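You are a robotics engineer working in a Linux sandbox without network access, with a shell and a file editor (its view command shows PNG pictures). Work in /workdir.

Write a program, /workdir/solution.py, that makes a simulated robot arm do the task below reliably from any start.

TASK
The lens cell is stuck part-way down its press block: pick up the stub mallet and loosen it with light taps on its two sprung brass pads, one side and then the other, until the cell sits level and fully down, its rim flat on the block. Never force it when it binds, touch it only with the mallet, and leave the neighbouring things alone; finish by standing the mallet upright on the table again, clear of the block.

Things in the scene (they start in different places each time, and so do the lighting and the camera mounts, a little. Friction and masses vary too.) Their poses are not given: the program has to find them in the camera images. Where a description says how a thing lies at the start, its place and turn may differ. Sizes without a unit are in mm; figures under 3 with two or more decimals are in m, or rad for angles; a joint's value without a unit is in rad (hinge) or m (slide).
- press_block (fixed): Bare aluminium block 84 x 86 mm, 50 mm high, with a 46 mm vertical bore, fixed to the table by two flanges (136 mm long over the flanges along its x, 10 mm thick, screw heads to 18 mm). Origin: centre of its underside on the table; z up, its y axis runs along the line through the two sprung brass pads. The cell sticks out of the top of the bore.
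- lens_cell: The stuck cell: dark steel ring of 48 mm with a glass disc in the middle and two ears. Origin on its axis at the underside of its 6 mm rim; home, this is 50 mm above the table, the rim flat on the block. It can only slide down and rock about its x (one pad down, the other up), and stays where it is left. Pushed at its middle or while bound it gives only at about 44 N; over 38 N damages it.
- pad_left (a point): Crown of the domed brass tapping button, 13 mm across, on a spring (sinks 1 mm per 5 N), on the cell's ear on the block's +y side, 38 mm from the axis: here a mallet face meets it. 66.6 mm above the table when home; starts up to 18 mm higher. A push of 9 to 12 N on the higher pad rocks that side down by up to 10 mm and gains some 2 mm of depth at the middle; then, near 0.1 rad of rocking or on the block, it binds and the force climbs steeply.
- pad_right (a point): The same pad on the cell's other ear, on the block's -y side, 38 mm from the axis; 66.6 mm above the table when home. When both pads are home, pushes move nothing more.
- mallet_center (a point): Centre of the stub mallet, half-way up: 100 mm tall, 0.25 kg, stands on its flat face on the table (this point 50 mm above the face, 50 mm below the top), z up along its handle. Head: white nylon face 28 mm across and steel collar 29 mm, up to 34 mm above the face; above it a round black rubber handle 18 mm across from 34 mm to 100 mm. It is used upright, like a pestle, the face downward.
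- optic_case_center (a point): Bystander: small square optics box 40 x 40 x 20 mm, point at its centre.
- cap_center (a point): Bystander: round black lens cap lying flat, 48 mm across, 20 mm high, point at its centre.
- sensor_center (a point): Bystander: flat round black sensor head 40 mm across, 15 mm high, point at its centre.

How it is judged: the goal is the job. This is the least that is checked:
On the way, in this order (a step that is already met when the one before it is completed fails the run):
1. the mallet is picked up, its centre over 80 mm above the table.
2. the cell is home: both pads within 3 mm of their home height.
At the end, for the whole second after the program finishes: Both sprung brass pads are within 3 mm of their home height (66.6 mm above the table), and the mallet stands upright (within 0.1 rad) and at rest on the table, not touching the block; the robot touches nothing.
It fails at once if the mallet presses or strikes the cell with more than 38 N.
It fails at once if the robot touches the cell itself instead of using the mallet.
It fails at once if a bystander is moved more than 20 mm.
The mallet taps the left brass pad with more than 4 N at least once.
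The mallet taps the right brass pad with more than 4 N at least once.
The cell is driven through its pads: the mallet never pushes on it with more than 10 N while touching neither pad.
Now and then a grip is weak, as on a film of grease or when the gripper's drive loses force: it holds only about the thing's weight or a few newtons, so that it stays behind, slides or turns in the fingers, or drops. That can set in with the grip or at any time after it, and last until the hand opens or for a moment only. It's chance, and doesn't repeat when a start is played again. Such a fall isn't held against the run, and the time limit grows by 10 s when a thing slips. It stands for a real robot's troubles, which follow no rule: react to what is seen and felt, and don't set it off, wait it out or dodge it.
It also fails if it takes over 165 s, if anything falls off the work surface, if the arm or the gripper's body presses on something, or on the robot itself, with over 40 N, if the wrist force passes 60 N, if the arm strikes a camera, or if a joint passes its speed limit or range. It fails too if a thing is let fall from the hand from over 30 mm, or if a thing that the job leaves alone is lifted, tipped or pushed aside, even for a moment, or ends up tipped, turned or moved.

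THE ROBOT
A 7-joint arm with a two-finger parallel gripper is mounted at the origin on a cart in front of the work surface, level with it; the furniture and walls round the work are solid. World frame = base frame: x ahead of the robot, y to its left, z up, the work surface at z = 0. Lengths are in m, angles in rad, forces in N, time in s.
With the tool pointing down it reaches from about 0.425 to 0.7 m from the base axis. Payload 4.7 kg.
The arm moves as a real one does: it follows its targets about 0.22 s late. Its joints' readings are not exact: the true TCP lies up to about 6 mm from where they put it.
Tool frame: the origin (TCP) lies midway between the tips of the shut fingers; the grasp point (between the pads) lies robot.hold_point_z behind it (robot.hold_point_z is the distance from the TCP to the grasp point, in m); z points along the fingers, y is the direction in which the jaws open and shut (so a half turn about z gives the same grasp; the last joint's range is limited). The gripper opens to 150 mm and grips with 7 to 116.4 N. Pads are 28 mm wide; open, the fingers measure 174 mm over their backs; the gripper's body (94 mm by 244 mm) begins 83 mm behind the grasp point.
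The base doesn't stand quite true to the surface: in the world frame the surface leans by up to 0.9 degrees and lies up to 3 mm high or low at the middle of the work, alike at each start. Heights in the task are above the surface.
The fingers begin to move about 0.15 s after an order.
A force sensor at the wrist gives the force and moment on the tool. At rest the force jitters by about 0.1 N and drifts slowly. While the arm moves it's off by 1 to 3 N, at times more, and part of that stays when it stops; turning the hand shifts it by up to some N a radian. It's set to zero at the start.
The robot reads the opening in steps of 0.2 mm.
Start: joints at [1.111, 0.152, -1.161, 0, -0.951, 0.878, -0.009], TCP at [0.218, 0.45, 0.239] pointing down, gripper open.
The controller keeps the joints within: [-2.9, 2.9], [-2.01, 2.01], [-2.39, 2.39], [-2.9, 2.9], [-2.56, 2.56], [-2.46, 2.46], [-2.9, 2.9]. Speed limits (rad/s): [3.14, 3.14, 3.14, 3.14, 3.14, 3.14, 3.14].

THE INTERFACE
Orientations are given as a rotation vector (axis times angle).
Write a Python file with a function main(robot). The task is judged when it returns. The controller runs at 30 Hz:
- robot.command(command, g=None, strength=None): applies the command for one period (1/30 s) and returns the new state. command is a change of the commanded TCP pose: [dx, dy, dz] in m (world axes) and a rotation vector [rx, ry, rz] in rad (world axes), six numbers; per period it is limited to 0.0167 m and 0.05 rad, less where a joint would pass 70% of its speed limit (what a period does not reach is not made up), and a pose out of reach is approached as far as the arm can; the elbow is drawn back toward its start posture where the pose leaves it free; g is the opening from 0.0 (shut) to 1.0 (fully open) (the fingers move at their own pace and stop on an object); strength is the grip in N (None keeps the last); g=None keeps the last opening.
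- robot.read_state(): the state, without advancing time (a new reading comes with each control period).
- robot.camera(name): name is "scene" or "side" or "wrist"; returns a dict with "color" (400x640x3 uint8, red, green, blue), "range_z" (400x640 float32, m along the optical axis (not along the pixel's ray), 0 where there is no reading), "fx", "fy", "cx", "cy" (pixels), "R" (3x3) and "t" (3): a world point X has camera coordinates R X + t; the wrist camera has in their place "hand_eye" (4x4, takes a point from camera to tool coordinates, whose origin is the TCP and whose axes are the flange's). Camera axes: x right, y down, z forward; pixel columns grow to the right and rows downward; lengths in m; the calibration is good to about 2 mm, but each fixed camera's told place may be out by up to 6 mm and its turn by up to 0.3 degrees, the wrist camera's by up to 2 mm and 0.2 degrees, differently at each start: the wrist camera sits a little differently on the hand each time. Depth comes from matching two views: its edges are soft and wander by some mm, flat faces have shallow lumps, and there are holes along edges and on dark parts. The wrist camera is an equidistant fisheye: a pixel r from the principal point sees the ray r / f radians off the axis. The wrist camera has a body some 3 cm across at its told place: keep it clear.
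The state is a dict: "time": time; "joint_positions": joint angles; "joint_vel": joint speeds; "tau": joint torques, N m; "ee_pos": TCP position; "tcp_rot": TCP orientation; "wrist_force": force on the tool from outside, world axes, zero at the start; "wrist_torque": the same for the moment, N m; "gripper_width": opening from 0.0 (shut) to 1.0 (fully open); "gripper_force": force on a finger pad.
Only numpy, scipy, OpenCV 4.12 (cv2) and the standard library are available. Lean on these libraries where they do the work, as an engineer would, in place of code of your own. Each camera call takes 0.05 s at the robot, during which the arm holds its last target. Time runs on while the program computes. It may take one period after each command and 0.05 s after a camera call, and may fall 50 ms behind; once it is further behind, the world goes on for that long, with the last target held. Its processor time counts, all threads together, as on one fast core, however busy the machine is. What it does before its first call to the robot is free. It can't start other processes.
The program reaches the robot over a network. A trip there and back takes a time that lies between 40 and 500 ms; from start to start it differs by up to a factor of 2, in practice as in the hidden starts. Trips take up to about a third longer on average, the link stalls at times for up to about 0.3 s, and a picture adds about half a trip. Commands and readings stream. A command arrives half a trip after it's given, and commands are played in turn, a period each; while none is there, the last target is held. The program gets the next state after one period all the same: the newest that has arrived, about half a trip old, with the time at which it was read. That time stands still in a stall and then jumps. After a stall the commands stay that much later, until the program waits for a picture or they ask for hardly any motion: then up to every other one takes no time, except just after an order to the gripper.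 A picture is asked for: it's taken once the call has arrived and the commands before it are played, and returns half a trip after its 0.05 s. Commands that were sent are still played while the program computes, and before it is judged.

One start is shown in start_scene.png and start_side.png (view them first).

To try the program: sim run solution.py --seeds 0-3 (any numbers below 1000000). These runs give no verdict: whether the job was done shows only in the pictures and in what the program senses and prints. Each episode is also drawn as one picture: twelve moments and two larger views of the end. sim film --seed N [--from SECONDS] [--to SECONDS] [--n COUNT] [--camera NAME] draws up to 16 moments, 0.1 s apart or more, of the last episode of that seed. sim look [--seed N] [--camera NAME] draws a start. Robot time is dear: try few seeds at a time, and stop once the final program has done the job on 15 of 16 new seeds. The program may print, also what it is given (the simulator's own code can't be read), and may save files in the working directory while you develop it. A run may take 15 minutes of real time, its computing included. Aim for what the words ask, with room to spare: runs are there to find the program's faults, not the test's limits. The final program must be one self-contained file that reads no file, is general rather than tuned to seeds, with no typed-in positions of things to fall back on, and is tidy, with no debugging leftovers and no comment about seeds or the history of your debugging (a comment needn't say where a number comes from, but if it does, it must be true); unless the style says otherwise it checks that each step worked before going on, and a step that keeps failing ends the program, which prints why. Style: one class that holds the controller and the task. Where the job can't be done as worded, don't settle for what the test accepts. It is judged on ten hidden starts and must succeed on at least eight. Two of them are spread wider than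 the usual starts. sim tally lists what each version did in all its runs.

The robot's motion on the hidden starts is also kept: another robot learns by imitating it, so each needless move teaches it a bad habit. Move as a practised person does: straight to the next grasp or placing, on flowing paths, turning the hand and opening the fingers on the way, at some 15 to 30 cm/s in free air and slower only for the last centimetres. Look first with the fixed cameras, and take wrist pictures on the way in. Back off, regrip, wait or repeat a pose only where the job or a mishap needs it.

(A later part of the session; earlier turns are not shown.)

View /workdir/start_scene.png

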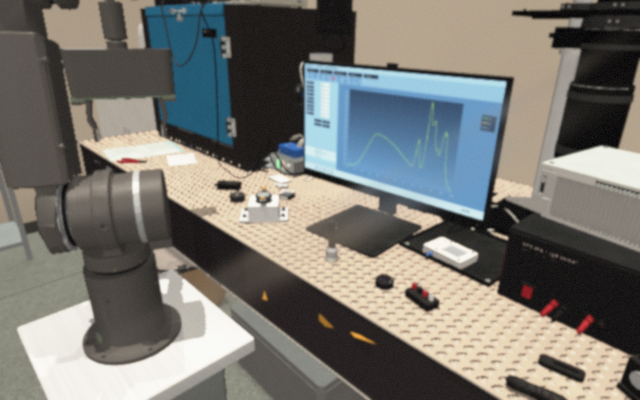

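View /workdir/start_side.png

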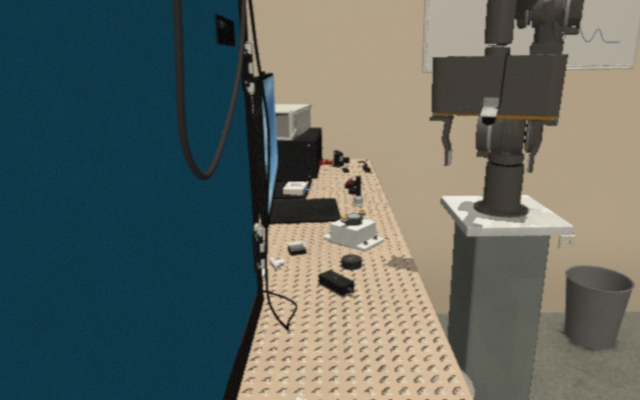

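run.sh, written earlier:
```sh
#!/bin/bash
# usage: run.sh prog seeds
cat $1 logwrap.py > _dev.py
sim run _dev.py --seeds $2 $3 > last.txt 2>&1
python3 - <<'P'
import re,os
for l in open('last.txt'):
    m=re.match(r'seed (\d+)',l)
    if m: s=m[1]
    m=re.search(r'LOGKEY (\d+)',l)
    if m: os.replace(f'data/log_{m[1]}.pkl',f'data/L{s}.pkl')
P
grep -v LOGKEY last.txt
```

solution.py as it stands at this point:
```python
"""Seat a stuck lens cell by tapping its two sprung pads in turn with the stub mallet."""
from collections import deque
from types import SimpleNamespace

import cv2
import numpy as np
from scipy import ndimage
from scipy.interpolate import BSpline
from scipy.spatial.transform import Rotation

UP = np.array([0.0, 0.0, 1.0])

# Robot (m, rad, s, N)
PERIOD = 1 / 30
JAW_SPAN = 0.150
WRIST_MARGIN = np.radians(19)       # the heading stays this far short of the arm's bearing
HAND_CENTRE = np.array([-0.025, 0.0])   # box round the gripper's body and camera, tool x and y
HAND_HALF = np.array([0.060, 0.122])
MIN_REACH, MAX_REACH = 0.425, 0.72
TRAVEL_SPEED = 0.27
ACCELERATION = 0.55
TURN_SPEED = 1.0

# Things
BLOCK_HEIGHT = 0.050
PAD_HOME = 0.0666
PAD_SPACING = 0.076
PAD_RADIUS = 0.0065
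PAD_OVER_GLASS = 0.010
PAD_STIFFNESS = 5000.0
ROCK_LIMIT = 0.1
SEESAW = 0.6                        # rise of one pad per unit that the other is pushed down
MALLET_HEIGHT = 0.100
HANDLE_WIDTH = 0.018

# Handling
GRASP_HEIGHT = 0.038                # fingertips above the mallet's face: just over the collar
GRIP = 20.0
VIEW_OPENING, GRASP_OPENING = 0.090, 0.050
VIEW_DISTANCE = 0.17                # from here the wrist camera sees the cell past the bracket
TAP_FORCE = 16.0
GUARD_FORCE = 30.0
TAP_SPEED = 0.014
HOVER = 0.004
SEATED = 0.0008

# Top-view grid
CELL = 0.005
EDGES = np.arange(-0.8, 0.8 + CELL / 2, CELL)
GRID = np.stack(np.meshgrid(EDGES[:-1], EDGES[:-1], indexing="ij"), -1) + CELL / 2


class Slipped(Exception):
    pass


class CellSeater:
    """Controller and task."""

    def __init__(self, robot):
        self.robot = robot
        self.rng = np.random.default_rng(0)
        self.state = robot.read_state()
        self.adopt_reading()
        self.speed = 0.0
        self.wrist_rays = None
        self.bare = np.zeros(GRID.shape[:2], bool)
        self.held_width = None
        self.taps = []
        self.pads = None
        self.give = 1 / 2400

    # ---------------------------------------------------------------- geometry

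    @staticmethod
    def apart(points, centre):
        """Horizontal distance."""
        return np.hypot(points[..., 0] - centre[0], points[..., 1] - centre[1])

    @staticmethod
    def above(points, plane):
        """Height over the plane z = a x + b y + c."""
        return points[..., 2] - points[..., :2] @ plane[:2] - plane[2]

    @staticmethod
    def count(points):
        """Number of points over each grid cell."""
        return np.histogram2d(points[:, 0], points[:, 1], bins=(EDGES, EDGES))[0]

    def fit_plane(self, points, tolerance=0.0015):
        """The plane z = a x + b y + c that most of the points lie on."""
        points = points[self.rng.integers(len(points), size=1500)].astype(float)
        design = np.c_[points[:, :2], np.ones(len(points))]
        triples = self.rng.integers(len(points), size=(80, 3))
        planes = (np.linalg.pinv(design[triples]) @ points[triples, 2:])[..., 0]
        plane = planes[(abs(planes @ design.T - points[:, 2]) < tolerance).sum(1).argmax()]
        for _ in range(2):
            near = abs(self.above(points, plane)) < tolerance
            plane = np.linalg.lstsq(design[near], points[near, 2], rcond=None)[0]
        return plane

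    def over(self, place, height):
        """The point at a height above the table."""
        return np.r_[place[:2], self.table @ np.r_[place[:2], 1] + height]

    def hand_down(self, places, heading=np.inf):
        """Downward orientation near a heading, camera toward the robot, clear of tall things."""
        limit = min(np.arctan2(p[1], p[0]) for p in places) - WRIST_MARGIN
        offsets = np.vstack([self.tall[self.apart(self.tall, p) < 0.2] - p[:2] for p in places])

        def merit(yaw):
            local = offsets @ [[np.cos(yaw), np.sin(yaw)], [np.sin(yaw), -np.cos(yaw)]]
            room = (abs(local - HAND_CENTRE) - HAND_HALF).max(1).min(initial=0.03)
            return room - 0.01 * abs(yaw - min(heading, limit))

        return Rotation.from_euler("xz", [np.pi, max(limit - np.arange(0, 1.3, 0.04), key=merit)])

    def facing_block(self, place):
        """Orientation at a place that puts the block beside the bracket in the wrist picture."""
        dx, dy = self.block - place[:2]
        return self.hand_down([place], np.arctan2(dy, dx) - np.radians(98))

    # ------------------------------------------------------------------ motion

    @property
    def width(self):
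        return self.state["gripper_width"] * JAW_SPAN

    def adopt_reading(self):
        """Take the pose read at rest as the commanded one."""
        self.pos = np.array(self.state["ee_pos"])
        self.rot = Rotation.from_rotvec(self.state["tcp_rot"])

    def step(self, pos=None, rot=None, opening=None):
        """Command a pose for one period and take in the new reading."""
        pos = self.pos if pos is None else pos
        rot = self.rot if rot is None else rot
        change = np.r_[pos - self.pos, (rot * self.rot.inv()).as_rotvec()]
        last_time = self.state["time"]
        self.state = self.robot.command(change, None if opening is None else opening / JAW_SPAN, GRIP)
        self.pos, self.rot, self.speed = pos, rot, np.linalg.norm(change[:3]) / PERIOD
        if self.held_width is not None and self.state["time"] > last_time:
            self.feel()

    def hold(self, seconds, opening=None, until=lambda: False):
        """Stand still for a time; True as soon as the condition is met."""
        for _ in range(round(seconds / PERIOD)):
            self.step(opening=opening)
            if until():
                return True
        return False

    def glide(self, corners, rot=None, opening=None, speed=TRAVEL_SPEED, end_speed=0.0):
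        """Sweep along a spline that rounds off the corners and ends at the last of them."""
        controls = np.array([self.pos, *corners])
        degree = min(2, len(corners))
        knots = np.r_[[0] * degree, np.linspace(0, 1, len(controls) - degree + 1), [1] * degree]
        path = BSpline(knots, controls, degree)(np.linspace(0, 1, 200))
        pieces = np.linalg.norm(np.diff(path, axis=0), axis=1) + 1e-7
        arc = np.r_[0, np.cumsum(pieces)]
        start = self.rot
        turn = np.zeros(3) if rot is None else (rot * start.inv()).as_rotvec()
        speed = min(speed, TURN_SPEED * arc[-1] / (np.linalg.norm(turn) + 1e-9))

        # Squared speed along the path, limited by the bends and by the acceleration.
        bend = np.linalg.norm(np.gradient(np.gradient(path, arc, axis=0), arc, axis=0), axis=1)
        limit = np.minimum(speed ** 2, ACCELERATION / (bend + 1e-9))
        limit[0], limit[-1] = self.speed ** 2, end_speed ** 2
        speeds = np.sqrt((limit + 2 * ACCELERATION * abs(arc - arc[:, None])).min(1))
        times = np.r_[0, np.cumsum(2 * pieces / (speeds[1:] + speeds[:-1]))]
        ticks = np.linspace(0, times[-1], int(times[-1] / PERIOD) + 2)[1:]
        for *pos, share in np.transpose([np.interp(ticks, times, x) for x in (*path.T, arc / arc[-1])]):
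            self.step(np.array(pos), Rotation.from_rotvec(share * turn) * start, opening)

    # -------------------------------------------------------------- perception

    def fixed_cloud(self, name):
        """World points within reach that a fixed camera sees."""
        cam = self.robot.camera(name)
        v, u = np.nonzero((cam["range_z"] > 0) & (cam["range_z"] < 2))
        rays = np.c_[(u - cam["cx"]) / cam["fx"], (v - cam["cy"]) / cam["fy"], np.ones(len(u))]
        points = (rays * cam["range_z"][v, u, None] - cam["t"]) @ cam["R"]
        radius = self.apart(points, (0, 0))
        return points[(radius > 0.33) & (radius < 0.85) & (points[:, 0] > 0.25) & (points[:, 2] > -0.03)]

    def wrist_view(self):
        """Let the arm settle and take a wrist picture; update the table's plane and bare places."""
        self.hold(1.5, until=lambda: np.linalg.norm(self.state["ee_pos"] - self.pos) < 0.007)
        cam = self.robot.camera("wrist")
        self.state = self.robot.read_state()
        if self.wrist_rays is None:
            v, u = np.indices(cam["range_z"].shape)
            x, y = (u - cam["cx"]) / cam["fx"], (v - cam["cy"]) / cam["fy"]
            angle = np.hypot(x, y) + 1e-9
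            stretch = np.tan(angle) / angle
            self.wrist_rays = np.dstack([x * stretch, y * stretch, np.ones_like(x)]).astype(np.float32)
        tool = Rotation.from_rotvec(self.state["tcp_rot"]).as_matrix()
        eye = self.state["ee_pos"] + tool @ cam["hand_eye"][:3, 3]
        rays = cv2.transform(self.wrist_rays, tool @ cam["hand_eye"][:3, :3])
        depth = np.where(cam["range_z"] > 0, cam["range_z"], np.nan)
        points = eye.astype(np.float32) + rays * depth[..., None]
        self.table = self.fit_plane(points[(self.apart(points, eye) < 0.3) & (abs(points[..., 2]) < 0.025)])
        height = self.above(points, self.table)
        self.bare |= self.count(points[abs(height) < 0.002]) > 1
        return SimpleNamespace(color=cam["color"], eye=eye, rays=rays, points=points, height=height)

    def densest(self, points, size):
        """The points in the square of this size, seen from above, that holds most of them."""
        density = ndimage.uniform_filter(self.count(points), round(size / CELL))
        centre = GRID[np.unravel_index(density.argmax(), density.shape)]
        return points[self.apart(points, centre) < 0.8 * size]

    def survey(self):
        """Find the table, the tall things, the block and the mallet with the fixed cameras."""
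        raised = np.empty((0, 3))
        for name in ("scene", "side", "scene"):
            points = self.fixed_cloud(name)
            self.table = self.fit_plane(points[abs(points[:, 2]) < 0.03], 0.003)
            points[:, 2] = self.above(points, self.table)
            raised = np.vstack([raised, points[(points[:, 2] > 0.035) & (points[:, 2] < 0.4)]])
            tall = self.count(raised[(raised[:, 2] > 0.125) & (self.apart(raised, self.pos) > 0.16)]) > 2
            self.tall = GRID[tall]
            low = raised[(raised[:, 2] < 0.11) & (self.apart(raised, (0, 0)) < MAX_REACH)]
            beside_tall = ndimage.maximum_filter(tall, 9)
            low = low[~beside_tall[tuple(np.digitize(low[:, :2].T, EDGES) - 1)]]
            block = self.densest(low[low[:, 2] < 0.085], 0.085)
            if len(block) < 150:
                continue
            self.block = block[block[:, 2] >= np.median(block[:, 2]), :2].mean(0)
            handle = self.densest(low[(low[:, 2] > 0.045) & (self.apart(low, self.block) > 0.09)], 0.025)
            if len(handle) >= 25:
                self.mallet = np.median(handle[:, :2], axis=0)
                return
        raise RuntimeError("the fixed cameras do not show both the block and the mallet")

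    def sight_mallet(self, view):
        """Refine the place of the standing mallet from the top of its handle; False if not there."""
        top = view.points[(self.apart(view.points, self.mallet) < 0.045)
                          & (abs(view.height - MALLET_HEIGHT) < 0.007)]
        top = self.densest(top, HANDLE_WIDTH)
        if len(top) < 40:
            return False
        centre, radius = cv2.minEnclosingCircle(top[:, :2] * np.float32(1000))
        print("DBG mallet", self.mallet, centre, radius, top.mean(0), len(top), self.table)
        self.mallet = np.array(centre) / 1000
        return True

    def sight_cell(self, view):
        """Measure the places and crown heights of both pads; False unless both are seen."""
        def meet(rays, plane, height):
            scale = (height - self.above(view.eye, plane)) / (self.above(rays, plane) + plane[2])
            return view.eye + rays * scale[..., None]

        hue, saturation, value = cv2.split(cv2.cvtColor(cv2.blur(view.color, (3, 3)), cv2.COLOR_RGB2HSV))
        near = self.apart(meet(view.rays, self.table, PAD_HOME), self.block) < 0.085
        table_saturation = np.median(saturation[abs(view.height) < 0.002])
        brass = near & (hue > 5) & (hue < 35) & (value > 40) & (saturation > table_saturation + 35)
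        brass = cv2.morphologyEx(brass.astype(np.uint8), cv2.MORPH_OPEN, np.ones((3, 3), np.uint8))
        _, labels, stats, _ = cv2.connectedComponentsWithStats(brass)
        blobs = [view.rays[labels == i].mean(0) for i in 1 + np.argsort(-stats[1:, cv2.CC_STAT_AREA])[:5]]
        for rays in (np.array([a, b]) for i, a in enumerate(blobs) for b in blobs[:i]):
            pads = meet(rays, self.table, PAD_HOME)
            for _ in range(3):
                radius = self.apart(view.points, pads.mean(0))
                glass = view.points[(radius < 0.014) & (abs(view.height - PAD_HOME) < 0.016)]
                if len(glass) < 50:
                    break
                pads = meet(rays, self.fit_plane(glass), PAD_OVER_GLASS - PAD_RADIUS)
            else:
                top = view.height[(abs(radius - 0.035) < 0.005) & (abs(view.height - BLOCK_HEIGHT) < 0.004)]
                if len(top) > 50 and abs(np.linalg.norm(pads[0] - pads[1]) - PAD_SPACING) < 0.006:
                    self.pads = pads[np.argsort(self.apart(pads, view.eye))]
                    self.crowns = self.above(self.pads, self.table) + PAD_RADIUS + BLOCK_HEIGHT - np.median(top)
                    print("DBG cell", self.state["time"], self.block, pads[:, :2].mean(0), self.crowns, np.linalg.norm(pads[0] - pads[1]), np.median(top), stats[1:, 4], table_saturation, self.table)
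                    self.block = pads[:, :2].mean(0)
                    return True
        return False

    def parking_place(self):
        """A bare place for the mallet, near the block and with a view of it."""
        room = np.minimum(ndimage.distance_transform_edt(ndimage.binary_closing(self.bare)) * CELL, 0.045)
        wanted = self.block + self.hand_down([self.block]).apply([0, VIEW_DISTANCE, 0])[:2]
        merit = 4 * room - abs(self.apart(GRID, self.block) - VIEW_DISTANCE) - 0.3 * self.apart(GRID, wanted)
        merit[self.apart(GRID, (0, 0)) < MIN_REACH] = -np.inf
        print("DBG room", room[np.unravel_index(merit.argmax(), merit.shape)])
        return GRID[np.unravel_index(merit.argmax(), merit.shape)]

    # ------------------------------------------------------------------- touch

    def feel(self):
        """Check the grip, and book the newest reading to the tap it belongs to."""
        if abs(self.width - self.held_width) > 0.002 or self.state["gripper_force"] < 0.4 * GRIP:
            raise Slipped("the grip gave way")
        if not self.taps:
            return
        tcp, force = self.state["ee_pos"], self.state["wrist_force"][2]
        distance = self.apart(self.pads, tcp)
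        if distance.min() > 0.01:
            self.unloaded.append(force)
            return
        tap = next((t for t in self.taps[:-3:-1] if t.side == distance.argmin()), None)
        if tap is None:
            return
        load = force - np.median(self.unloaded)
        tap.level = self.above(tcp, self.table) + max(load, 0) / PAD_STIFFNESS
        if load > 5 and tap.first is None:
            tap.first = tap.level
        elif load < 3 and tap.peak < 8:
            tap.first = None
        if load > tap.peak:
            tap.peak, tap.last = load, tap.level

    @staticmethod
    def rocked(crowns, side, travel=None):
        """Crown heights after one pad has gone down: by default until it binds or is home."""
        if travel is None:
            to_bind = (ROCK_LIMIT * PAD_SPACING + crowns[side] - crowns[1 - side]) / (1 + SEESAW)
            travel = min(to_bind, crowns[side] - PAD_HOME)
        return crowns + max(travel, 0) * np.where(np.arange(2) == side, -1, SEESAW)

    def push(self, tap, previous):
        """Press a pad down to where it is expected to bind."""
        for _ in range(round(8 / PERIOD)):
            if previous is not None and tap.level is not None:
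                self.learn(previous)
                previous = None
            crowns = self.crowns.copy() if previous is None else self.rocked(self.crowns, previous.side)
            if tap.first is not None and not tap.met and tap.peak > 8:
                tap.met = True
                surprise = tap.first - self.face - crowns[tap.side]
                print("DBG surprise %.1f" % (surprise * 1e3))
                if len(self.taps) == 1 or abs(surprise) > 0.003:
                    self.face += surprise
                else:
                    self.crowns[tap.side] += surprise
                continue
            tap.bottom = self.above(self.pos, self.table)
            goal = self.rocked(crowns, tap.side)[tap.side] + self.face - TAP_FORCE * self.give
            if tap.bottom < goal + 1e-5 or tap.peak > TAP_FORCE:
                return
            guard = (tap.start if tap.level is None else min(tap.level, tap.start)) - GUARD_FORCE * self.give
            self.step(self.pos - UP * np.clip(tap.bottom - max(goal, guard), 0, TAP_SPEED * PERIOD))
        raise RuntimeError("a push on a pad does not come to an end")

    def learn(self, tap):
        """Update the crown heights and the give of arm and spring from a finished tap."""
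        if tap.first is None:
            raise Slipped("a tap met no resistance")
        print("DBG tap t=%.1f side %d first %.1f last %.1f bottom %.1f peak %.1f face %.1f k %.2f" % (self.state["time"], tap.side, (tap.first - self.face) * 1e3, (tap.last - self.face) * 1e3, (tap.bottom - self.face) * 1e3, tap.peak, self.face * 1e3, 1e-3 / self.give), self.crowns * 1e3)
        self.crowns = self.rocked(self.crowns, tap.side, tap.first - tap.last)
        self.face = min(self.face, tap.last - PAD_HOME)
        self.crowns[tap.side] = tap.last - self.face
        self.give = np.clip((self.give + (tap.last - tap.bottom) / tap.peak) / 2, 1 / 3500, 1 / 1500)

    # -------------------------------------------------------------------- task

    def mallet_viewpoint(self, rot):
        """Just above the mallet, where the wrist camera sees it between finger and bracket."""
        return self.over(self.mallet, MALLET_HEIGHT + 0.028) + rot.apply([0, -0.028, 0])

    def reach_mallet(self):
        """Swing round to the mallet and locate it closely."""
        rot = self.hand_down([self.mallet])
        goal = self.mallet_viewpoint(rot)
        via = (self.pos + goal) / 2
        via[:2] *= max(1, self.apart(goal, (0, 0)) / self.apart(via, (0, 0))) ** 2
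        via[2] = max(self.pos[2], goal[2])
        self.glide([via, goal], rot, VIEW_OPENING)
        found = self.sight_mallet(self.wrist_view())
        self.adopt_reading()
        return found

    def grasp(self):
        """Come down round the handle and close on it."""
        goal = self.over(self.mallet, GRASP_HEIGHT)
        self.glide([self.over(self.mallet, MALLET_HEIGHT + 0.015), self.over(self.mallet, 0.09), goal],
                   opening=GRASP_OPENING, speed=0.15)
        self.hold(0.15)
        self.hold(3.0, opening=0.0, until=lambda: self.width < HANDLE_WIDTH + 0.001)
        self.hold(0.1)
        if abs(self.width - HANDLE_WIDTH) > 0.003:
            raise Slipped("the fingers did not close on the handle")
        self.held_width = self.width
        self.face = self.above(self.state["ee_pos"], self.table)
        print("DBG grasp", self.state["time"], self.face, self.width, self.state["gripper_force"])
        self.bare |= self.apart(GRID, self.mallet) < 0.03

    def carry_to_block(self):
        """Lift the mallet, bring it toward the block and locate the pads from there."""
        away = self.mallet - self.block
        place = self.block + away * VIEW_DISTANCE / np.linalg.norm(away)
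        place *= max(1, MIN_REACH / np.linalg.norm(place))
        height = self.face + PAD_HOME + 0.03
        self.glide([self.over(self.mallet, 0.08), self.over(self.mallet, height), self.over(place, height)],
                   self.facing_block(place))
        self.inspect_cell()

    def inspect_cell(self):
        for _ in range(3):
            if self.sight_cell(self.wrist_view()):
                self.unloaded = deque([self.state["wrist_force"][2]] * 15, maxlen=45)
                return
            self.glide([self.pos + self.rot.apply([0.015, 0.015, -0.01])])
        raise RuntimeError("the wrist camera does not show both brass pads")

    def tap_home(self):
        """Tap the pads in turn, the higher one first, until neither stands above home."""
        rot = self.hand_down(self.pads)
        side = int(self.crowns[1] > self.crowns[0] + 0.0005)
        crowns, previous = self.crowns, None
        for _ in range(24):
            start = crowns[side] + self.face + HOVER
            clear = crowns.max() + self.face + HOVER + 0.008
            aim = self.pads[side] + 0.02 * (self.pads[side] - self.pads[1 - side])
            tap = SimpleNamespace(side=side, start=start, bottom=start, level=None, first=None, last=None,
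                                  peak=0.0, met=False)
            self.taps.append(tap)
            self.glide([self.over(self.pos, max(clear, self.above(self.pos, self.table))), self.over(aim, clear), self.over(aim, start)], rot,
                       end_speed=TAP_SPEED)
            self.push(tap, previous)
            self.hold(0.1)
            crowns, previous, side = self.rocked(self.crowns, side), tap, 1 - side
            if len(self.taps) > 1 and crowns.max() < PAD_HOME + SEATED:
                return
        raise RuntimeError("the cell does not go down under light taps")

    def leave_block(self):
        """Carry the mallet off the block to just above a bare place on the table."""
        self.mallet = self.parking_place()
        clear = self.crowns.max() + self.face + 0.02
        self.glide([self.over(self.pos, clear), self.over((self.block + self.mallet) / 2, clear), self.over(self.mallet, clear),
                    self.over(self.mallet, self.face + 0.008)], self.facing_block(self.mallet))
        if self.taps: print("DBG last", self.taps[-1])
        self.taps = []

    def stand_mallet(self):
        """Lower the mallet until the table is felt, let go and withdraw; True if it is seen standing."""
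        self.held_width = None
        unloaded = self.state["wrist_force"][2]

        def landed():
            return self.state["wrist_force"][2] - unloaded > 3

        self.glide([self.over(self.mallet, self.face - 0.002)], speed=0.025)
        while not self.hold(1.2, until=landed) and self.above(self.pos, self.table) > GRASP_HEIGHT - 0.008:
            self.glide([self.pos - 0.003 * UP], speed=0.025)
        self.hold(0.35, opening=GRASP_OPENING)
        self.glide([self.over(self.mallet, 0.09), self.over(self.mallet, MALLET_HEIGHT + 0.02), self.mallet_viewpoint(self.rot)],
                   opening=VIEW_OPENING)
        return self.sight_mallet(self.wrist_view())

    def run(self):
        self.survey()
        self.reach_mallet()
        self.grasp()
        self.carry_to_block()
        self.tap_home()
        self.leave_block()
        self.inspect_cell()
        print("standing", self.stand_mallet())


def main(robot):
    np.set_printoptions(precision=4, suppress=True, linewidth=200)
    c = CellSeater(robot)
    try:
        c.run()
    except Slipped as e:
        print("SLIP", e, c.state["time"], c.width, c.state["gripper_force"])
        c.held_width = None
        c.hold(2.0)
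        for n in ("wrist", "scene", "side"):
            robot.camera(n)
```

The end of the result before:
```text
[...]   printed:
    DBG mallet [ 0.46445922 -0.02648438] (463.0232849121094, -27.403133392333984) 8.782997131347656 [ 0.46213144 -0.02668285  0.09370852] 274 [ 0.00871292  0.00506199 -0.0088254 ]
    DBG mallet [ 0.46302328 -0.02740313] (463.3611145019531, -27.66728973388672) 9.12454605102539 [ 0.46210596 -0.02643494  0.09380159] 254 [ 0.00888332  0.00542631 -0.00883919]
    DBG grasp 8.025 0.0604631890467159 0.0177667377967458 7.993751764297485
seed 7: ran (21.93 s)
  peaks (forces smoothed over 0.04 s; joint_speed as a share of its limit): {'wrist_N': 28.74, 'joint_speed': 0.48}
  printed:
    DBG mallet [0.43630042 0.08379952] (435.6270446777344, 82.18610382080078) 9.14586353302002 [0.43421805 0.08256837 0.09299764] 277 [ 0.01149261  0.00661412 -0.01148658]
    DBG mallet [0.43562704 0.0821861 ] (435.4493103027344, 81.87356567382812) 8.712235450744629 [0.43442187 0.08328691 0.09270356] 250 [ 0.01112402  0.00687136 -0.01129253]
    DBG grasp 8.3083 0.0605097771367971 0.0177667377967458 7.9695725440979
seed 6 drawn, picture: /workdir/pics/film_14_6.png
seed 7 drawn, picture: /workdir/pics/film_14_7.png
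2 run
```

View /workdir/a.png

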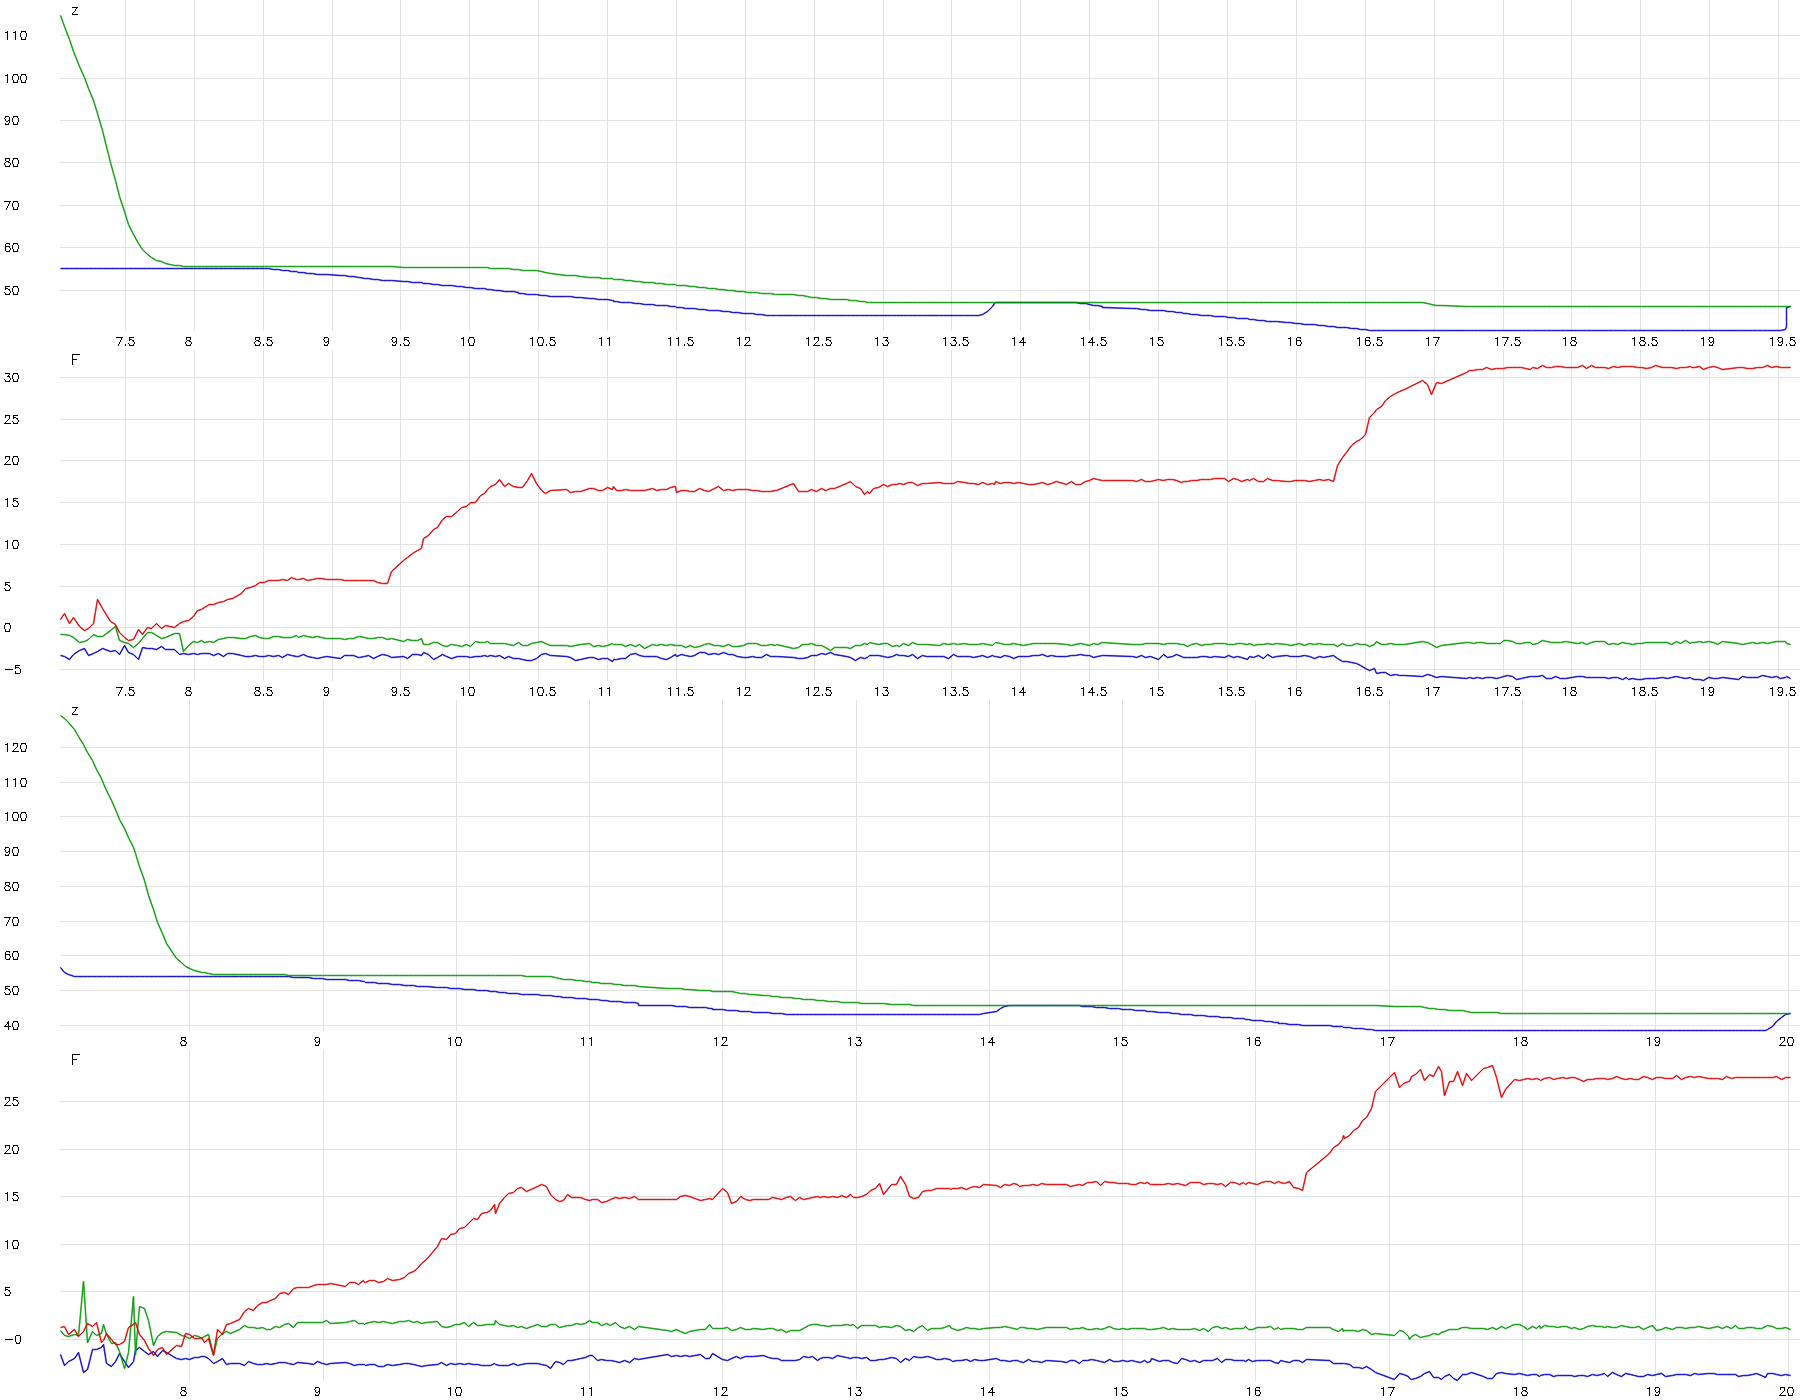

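```bash
cd /workdir; python3 - <<'E'
s=open('solution.py').read()
def rep(a,b):
    global s
    assert s.count(a)==1,a
    s=s.replace(a,b)
def between(a,b,new):
    global s
    i=s.index(a); j=s.index(b,i); s=s[:i]+new+s[j:]
rep("GRIP = 20.0","GRIP = 13.0                         # the handle slides in the fingers before a push can harm the cell")
rep("GUARD_FORCE = 30.0\nTAP_SPEED = 0.014\nHOVER = 0.004","TAP_SPEED = 0.013\nBLIND_DEPTH = 0.012                 # a push goes no further than this until the pad has been felt\nHOVER = 0.005\nHOP = 0.018")
rep("WRIST_MARGIN = np.radians(19) ","WRIST_MARGIN = np.radians(20) ")
rep('''        speed = min(speed, TURN_SPEED * arc[-1] / (np.linalg.norm(turn) + 1e-9))
''','''        # The hand turns in step with its way over the table, as the arm's bearing does.
        shares = np.r_[0, np.cumsum(self.apart(np.diff(path, axis=0), (0, 0)) + 0.02 * pieces)]
        shares /= shares[-1]
        speed = np.minimum(speed, TURN_SPEED / (np.linalg.norm(turn) * np.gradient(shares, arc) + 1e-9))
''')
rep("(*path.T, arc / arc[-1])","(*path.T, shares)")
rep('''        self.state = self.robot.read_state()
        if self.wrist''','''        self.state = self.robot.read_state()
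        print("DBG drift", (self.state["ee_pos"] - self.pos) * 1e3, self.state["joint_positions"][6])
        self.adopt_reading()
        if self.wrist''')
rep('''        found = self.sight_mallet(self.wrist_view())
        self.adopt_reading()
        return found
''','''        return self.sight_mallet(self.wrist_view())
''')
between("        tap = next((t for t in","    @staticmethod\n    def rocked",'''        for tap in self.taps[-2:]:
            if tap.side == distance.argmin():
                load = force - np.median(self.unloaded)
                tap.level = self.above(tcp, self.table) + max(load, 0) / PAD_STIFFNESS
                if tap.peak < FELT_FORCE:
                    tap.first = tap.level
                if load > tap.peak:
                    tap.peak = load
                if load > max(FELT_FORCE, tap.peak - 2):
                    tap.last = min(tap.last, tap.level)

''')
rep("TAP_FORCE = 16.0\n","TAP_FORCE = 16.0\nFELT_FORCE = 6.0\n")
between("    def push(self","    # -------------------------------------------------------------------- task",'''    def push(self, tap, previous):
        """Press a pad to where it will bind; the readings of the tap before come in meanwhile."""
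        felt = False
        for _ in range(round(8 / PERIOD)):
            if previous is not None and tap.level is not None:
                self.learn(previous)
                previous = None
            crowns = self.crowns if previous is None else self.rocked(self.crowns, previous.side)
            if tap.level is not None and not felt:
                felt = tap.peak >= FELT_FORCE
                surprise = tap.first - self.face - crowns[tap.side]
                if surprise < -SLIP or (felt and surprise > SLIP):
                    print("DBG surprise %.1f" % (surprise * 1e3))
                    raise Slipped("the mallet did not meet the pad where it should")
                if felt: tap.dbg = surprise
                if felt and (len(self.taps) == 1 or abs(surprise) > SLIP / 2):
                    self.face += surprise
                elif felt:
                    crowns[tap.side] += surprise
            goal = self.rocked(crowns, tap.side)[tap.side] + self.face - TAP_FORCE * self.give[tap.side]
            if not felt:
                goal = max(goal, crowns[tap.side] + self.face - BLIND_DEPTH)
            tap.bottom = self.above(self.pos, self.table)
            if felt and (tap.bottom < goal + 1e-5 or tap.peak > TAP_FORCE):
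                return
            self.step(self.pos - UP * np.clip(tap.bottom - goal, 0, TAP_SPEED * PERIOD))
        raise Slipped("a tap met no resistance")

    def learn(self, tap):
        """Update the crown heights and the give of arm and spring from a finished tap."""
        print("DBG tap t=%.1f side %d surprise %.1f first %.1f last %.1f bottom %.1f peak %.1f face %.1f k %.2f" % (self.state["time"], tap.side, tap.dbg * 1e3, (tap.first - self.face) * 1e3, (tap.last - self.face) * 1e3, (tap.bottom - self.face) * 1e3, tap.peak, self.face * 1e3, 1e-3 / self.give[tap.side]))
        self.crowns = self.rocked(self.crowns, tap.side, tap.first - tap.last)
        self.crowns[tap.side] = tap.last - self.face
        shortfall = max(PAD_HOME - self.crowns[tap.side], 0)
        self.crowns += shortfall
        self.face -= shortfall
        give = np.clip((tap.last - tap.bottom) / tap.peak, 1 / 3500, 1 / 1500)
        self.give[tap.side] = (self.give[tap.side] + give) / 2

''')
rep("SEATED = 0.0008\n","SEATED = 0.0008\nSLIP = 0.006\n")
rep("self.give = 1 / 2400","self.give = np.full(2, 1 / 2200)")
rep("clear = crowns.max() + self.face + HOVER + 0.008","clear = crowns.max() + self.face + HOP")
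rep("aim = self.pads[side] + 0.02 * (self.pads[side] - self.pads[1 - side])","aim = self.pads[side]")
between("            tap = SimpleNamespace(side","            self.taps.append","            tap = SimpleNamespace(side=side, bottom=start, level=None, first=None, last=np.inf, peak=0.0)\n")
rep("self.over(self.mallet, self.face + 0.008)]","self.over(self.mallet, GRASP_HEIGHT + 0.01)]")
rep("self.over(self.mallet, self.face - 0.002)]","self.over(self.mallet, GRASP_HEIGHT - 0.002)]")
open('solution.py','w').write(s)
E
./run.sh solution.py 3-8 | grep -v "drawn\|printed\|DBG last"
```

```text
seed 3: ran (44.07 s)
  peaks (forces smoothed over 0.04 s; joint_speed as a share of its limit): {'wrist_N': 15.61, 'joint_speed': 0.31}
    DBG drift [-0.1893  1.7441  3.9675] -2.7622907624010384
    DBG mallet [ 0.5242 -0.1669] (522.6267700195312, -172.1014862060547) 9.115533828735352 [ 0.5223 -0.1716  0.0903] 251 [ 0.0076  0.0055 -0.012 ]
    DBG grasp 8.3667 0.038545679494845206 0.017552680714857296 12.982432544231415
    DBG drift [-0.6873 -0.9833  0.8091] -2.8012050315888075
    DBG cell 11.9833 [0.5006 0.2319] [0.5033 0.2388] [0.0765 0.0806] 0.07645211439756927 0.05033456935813197 [113 129] 57.0 [ 0.0088  0.0049 -0.0118]
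    DBG tap t=17.0 side 1 surprise -0.5 first 80.6 last 72.6 bottom 66.0 peak 15.6 face 38.1 k 2.20
    DBG tap t=20.0 side 0 surprise -2.2 first 79.1 last 70.0 bottom 63.0 peak 15.6 face 38.1 k 2.20
    DBG tap t=23.0 side 1 surprise -1.3 first 76.8 last 67.2 bottom 60.8 peak 17.5 face 38.1 k 2.28
    DBG tap t=26.0 side 0 surprise -1.8 first 73.9 last 66.4 bottom 59.4 peak 15.5 face 38.1 k 2.21
    DBG tap t=28.5 side 1 surprise 0.4 first 72.3 last 66.3 bottom 60.2 peak 16.0 face 37.9 k 2.48
    DBG tap t=31.4 side 0 surprise -2.3 first 68.1 last 66.8 bottom 59.3 peak 17.7 face 37.6 k 2.21
    DBG tap t=33.8 side 1 surprise 0.6 first 67.9 last 66.8 bottom 60.3 peak 16.2 face 37.6 k 2.54
    DBG room 0.044721359549995794
    DBG drift [ 0.9726  0.2384 -0.8971] -2.6025010037244876
    DBG cell 38.175 [0.5033 0.2388] [0.5032 0.2399] [0.0674 0.0672] 0.07721392966261169 0.05021573063043736 [172 208] 56.0 [ 0.0103  0.0046 -0.0117]
    DBG drift [-0.8991 -0.1895  0.0091] -2.55287995833466
    DBG mallet [0.4625 0.0725] (460.87823486328125, 71.30670166015625) 8.708434104919434 [0.4601 0.0725 0.0923] 289 [ 0.0096  0.0044 -0.0115]
    standing True
seed 4: ran (42.96 s, 0.05 s of it while the program computed)
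  peaks (forces smoothed over 0.04 s; joint_speed as a share of its limit): {'wrist_N': 16.11, 'joint_speed': 0.49}
    DBG drift [-0.4448  0.834   3.9457] -2.7558014662382884
    DBG mallet [0.4606 0.033 ] (457.9927062988281, 28.2302188873291) 8.903695106506348 [0.4564 0.0295 0.0906] 252 [ 0.0102  0.0057 -0.0128]
    DBG grasp 6.8417 0.03840178226875807 0.017552680714857296 12.985084801912308
    DBG drift [-0.04   -0.1701 -0.0144] -2.2403508104596166
    DBG cell 9.7083 [0.5894 0.2278] [0.5928 0.2317] [0.0773 0.0769] 0.07714976933007707 0.04997015557782245 [130 104] 50.0 [ 0.0093  0.0054 -0.0126]
    DBG tap t=14.2 side 0 surprise -1.5 first 77.3 last 72.3 bottom 65.0 peak 15.5 face 36.9 k 2.20
    DBG tap t=17.1 side 1 surprise -1.1 first 78.8 last 69.8 bottom 62.7 peak 14.3 face 36.9 k 2.20
    DBG tap t=20.0 side 0 surprise -1.5 first 76.2 last 68.6 bottom 60.1 peak 12.0 face 36.9 k 2.17
    DBG tap t=22.7 side 1 surprise 0.2 first 74.6 last 66.8 bottom 59.0 peak 14.7 face 36.9 k 2.11
    DBG tap t=25.6 side 0 surprise -1.0 first 72.3 last 67.0 bottom 57.6 peak 13.3 face 36.9 k 1.77
    DBG tap t=28.2 side 1 surprise -0.1 first 69.9 last 66.9 bottom 58.6 peak 15.2 face 36.9 k 1.99
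    DBG tap t=30.6 side 0 surprise 0.2 first 69.0 last 66.7 bottom 56.8 peak 17.2 face 36.9 k 1.62
    DBG tap t=33.1 side 1 surprise 0.0 first 68.3 last 66.7 bottom 58.2 peak 15.5 face 36.9 k 1.90
    DBG room 0.045
    DBG drift [0.5184 0.2075 0.0174] -1.5227909942390485
    DBG cell 37.5917 [0.5928 0.2317] [0.5933 0.2318] [0.0675 0.0671] 0.07734649009217481 0.04997481548415123 [158 205] 42.0 [ 0.0061  0.004  -0.0105]
    DBG drift [-0.625   0.097  -0.0386] -1.525895904982836
    DBG mallet [0.4325 0.1725] (430.9604187011719, 172.23550415039062) 8.671162605285645 [0.4311 0.1739 0.0915] 294 [ 0.0091  0.0059 -0.0122]
    standing True
seed 5: ran (59.8 s, 0.07 s of it while the program computed)
  peaks (forces smoothed over 0.04 s; joint_speed as a share of its limit): {'wrist_N': 21.1, 'joint_speed': 0.3}
    DBG drift [0.31   3.0656 3.9767] -2.7609077119469965
    DBG mallet [ 0.4842 -0.2003] (479.4944763183594, -201.540771484375) 9.055708885192871 [ 0.4781 -0.2001  0.0873] 271 [ 0.0087  0.0082 -0.0145]
    DBG grasp 8.1 0.03859736741266746 0.017552680714857296 12.974725216627121
    DBG drift [-0.7075 -2.2451  0.0027] -2.8010387250287385
    DBG cell 11.9333 [0.5174 0.229 ] [0.5274 0.2366] [0.0793 0.0786] 0.0763916823626771 0.05016483041481829 [113 149] 48.0 [ 0.0101  0.0068 -0.0147]
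    DBG tap t=16.5 side 0 surprise -1.0 first 79.3 last 73.3 bottom 66.8 peak 14.8 face 37.5 k 2.20
    DBG tap t=19.7 side 1 surprise -2.4 first 79.7 last 70.9 bottom 63.7 peak 15.6 face 37.5 k 2.20
    DBG tap t=22.7 side 0 surprise -0.8 first 77.8 last 68.8 bottom 61.6 peak 15.2 face 37.5 k 2.24
    DBG tap t=25.9 side 1 surprise -1.1 first 75.2 last 66.1 bottom 59.3 peak 16.3 face 37.5 k 2.18
    DBG tap t=29.4 side 0 surprise -3.9 first 74.8 last 70.5 bottom 59.2 peak 22.9 face 33.1 k 2.17
    DBG tap t=32.1 side 1 surprise 4.1 first 69.2 last 66.2 bottom 55.5 peak 20.7 face 37.2 k 2.28
    DBG tap t=35.3 side 0 surprise -4.1 first 72.7 last 70.5 bottom 59.0 peak 24.0 face 32.8 k 2.10
    DBG tap t=38.0 side 1 surprise 3.7 first 67.9 last 66.7 bottom 55.3 peak 22.0 face 36.5 k 2.09
    DBG tap t=41.1 side 0 surprise -3.1 first 71.2 last 70.0 bottom 59.0 peak 23.8 face 33.4 k 2.09
    DBG tap t=43.6 side 1 surprise 3.2 first 67.5 last 66.6 bottom 55.4 peak 22.1 face 36.6 k 2.00
    DBG tap t=46.7 side 0 surprise -3.1 first 70.5 last 69.8 bottom 59.1 peak 23.0 face 33.5 k 2.12
    DBG tap t=49.3 side 1 surprise 3.3 first 67.1 last 66.4 bottom 55.2 peak 21.6 face 36.8 k 1.99
    DBG room 0.045
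    DBG drift [ 0.2237  0.4698 -0.0915] -2.4423830803721964
    DBG cell 53.7833 [0.5274 0.2366] [0.5279 0.2375] [0.0671 0.0672] 0.07734732661536335 0.050396323961837616 [174 245] 44.0 [ 0.0091  0.0074 -0.0136]
    DBG drift [-0.8088 -0.0559 -0.041 ] -2.3992558815176546
    DBG mallet [0.4625 0.0775] (460.09906005859375, 79.33126068115234) 8.560068130493164 [0.4585 0.0813 0.0898] 257 [ 0.0097  0.0061 -0.0142]
    standing True
seed 6: ran (39.9 s)
  peaks (forces smoothed over 0.04 s; joint_speed as a share of its limit): {'wrist_N': 16.95, 'joint_speed': 0.43}
    DBG drift [-0.4473  0.8318  3.9495] -2.756167305393234
    DBG mallet [ 0.4645 -0.0265] (463.43267822265625, -26.776660919189453) 8.91196346282959 [ 0.4622 -0.0266  0.0937] 274 [ 0.0087  0.0055 -0.0088]
    DBG grasp 7.275 0.03819112133742888 0.017552680714857296 12.844804264605045
    DBG drift [-0.2105 -0.1015 -0.0761] -2.801736319596829
    DBG cell 10.2917 [0.443  0.2683] [0.4473 0.2848] [0.0803 0.0776] 0.07668597123163184 0.04985176130599703 [133 103] 57.0 [ 0.0107  0.0052 -0.0093]
    DBG tap t=14.8 side 0 surprise -1.4 first 80.3 last 73.5 bottom 66.6 peak 15.4 face 36.8 k 2.20
    DBG tap t=18.1 side 1 surprise -1.7 first 80.0 last 71.2 bottom 63.9 peak 15.3 face 36.8 k 2.20
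    DBG tap t=21.2 side 0 surprise -1.1 first 77.7 last 69.2 bottom 61.7 peak 14.4 face 36.8 k 2.22
    DBG tap t=24.2 side 1 surprise -0.6 first 75.6 last 66.8 bottom 59.4 peak 15.5 face 36.8 k 2.15
    DBG tap t=27.1 side 0 surprise -1.7 first 72.8 last 66.8 bottom 58.8 peak 15.1 face 36.8 k 2.06
    DBG tap t=29.6 side 1 surprise 1.1 first 71.5 last 66.4 bottom 59.1 peak 15.0 face 36.8 k 2.12
    DBG room 0.045
    DBG drift [0.4964 0.5081 0.058 ] -2.563206958436676
    DBG cell 34.0333 [0.4473 0.2848] [0.4466 0.2847] [0.0674 0.0668] 0.07692643481535331 0.04996507129843366 [159 215] 55.0 [ 0.0101  0.0048 -0.009 ]
    DBG drift [-0.1217 -0.4813  0.0256] -2.5118390999900617
    DBG mallet [0.4175 0.1175] (416.7889099121094, 117.09764099121094) 8.804967880249023 [0.4157 0.1173 0.0948] 292 [ 0.0105  0.0046 -0.0088]
    standing True
seed 7: ran (53.11 s, 0.05 s of it while the program computed)
  peaks (forces smoothed over 0.04 s; joint_speed as a share of its limit): {'wrist_N': 15.19, 'joint_speed': 0.48}
    DBG drift [-0.4262  0.7228  3.9353] -2.754191928358799
    DBG mallet [0.4363 0.0838] (435.7642517089844, 82.28693389892578) 9.190704345703125 [0.4342 0.0827 0.0929] 280 [ 0.0111  0.0066 -0.0113]
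    DBG grasp 7.4417 0.038514559099371466 0.017552680714857296 12.996575832366943
    DBG drift [-0.0268  0.1078 -0.0121] -2.6824473805442772
    DBG cell 10.025 [0.4613 0.2462] [0.4745 0.2564] [0.0794 0.0801] 0.07591608873765268 0.04996175837814462 [137 103] 58.0 [ 0.0118  0.0065 -0.0115]
    DBG tap t=15.1 side 1 surprise -2.2 first 80.1 last 74.9 bottom 67.6 peak 15.6 face 36.4 k 2.20
    DBG tap t=18.0 side 0 surprise -0.3 first 82.2 last 73.6 bottom 65.6 peak 13.0 face 36.4 k 2.20
    DBG tap t=21.0 side 1 surprise 0.4 first 80.5 last 70.6 bottom 64.0 peak 14.6 face 36.4 k 2.16
    DBG tap t=24.2 side 0 surprise -2.0 first 77.6 last 68.4 bottom 59.9 peak 15.5 face 36.4 k 1.88
    DBG tap t=27.2 side 1 surprise -1.1 first 75.0 last 67.1 bottom 59.3 peak 16.6 face 36.4 k 2.20
    DBG tap t=30.1 side 0 surprise 0.5 first 73.7 last 67.4 bottom 58.0 peak 16.4 face 36.4 k 1.85
    DBG tap t=32.6 side 1 surprise -0.2 first 70.7 last 67.0 bottom 59.2 peak 15.7 face 36.4 k 2.17
    DBG tap t=35.2 side 0 surprise -0.1 first 69.5 last 67.1 bottom 57.7 peak 16.7 face 36.4 k 1.79
    DBG tap t=37.9 side 1 surprise -0.2 first 68.3 last 66.7 bottom 58.9 peak 16.4 face 36.4 k 2.08
    DBG tap t=40.5 side 0 surprise 0.2 first 68.2 last 67.1 bottom 57.6 peak 17.6 face 36.4 k 1.78
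    DBG tap t=43.2 side 1 surprise 0.2 first 67.6 last 66.6 bottom 58.9 peak 15.2 face 36.4 k 2.09
    DBG room 0.04
    DBG drift [ 0.3019  0.0892 -0.0128] -2.5631431429062097
    DBG cell 47.4 [0.4745 0.2564] [0.474  0.2569] [0.0674 0.0668] 0.07708422159898798 0.04989628911521385 [220 143] 53.0 [ 0.0131  0.0063 -0.012 ]
    DBG drift [-0.1628 -0.2277  0.0424] -2.5107300489679654
    DBG mallet [0.4225 0.0775] (420.1265869140625, 77.5272216796875) 9.152131080627441 [0.4191 0.0783 0.0931] 317 [ 0.012   0.0061 -0.0115]
    standing True
seed 8: stopped at 76.49 s: the program stopped with an error, or used up its computing time (76.49 s)
  peaks (forces smoothed over 0.04 s; joint_speed as a share of its limit): {'wrist_N': 17.28, 'joint_speed': 0.42}
    Traceback (most recent call last):
      File "/workdir/_dev.py", line 498, in main
        try: _main(L)
             ~~~~~^^^
      File "/workdir/_dev.py", line 476, in main
        c.run()
        ~~~~~^^
      File "/workdir/_dev.py", line 466, in run
        self.tap_home()
        ~~~~~~~~~~~~~^^
      File "/workdir/_dev.py", line 434, in tap_home
        raise RuntimeError("the cell does not go down under light taps")
    RuntimeError: the cell does not go down under light taps
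    DBG drift [-0.4473  0.8356  3.9509] -2.755597847117595
    DBG mallet [ 0.4544 -0.0505] (445.2110900878906, -52.61109161376953) 8.871064186096191 [ 0.4446 -0.0517  0.0926] 275 [ 0.0097  0.0081 -0.0098]
    DBG grasp 7.7833 0.03828468920061226 0.017552680714857296 13.006601482629776
    DBG drift [-0.212  -0.0511 -0.0949] -2.801943632629308
    DBG cell 10.65 [0.4841 0.1887] [0.4822 0.2011] [0.0792 0.0769] 0.07564207102854194 0.04990097611685165 [109 130] 61.0 [ 0.0102  0.0078 -0.0099]
    DBG tap t=15.2 side 0 surprise 0.3 first 79.2 last 72.1 bottom 65.7 peak 14.3 face 38.6 k 2.20
    DBG tap t=18.4 side 1 surprise -2.5 first 78.6 last 69.3 bottom 62.6 peak 15.8 face 38.6 k 2.20
    DBG tap t=21.9 side 0 surprise -3.1 first 77.7 last 69.2 bottom 60.5 peak 19.5 face 35.5 k 2.22
    DBG tap t=24.7 side 1 surprise 1.6 first 76.1 last 68.1 bottom 60.0 peak 18.5 face 35.5 k 2.27
    DBG tap t=27.6 side 0 surprise -0.6 first 73.4 last 68.2 bottom 59.4 peak 17.9 face 35.5 k 2.23
    DBG tap t=30.2 side 1 surprise -0.1 first 71.1 last 67.8 bottom 59.5 peak 20.0 face 35.5 k 2.27
    DBG tap t=32.8 side 0 surprise -1.6 first 68.5 last 68.0 bottom 59.1 peak 19.5 face 35.5 k 2.14
    DBG tap t=35.4 side 1 surprise 0.2 first 68.4 last 67.9 bottom 59.8 peak 18.9 face 35.5 k 2.34
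    DBG tap t=38.0 side 0 surprise 0.4 first 68.6 last 67.8 bottom 59.2 peak 18.7 face 35.5 k 2.17
    DBG tap t=40.7 side 1 surprise 0.0 first 68.4 last 67.8 bottom 59.7 peak 18.5 face 35.5 k 2.32
    DBG tap t=43.5 side 0 surprise 0.1 first 68.4 last 68.1 bottom 59.2 peak 18.9 face 35.5 k 2.17
    DBG tap t=46.2 side 1 surprise 0.1 first 68.1 last 68.0 bottom 59.7 peak 18.9 face 35.5 k 2.31
    DBG tap t=49.0 side 0 surprise 0.1 first 68.3 last 67.9 bottom 59.2 peak 18.6 face 35.5 k 2.16
    DBG tap t=51.6 side 1 surprise 0.3 first 68.4 last 67.9 bottom 59.6 peak 19.0 face 35.5 k 2.29
    DBG tap t=54.3 side 0 surprise 0.3 first 68.5 last 68.0 bottom 59.1 peak 18.6 face 35.5 k 2.14
    DBG tap t=56.8 side 1 surprise 0.2 first 68.4 last 68.0 bottom 59.6 peak 18.9 face 35.5 k 2.29
    DBG tap t=59.4 side 0 surprise 0.2 first 68.5 last 68.0 bottom 59.0 peak 19.4 face 35.5 k 2.11
    DBG tap t=62.1 side 1 surprise -0.1 first 68.2 last 67.9 bottom 59.6 peak 18.8 face 35.5 k 2.28
    DBG tap t=64.8 side 0 surprise 0.2 first 68.3 last 68.0 bottom 59.1 peak 19.3 face 35.5 k 2.14
    DBG tap t=67.3 side 1 surprise 0.2 first 68.4 last 67.9 bottom 59.5 peak 19.2 face 35.5 k 2.27
    DBG tap t=69.9 side 0 surprise 0.1 first 68.4 last 67.9 bottom 59.2 peak 18.2 face 35.5 k 2.17
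    DBG tap t=72.5 side 1 surprise 0.1 first 68.3 last 67.8 bottom 59.6 peak 18.5 face 35.5 k 2.28
    DBG tap t=75.1 side 0 surprise 0.1 first 68.3 last 68.0 bottom 59.1 peak 18.7 face 35.5 k 2.13
6 run
```

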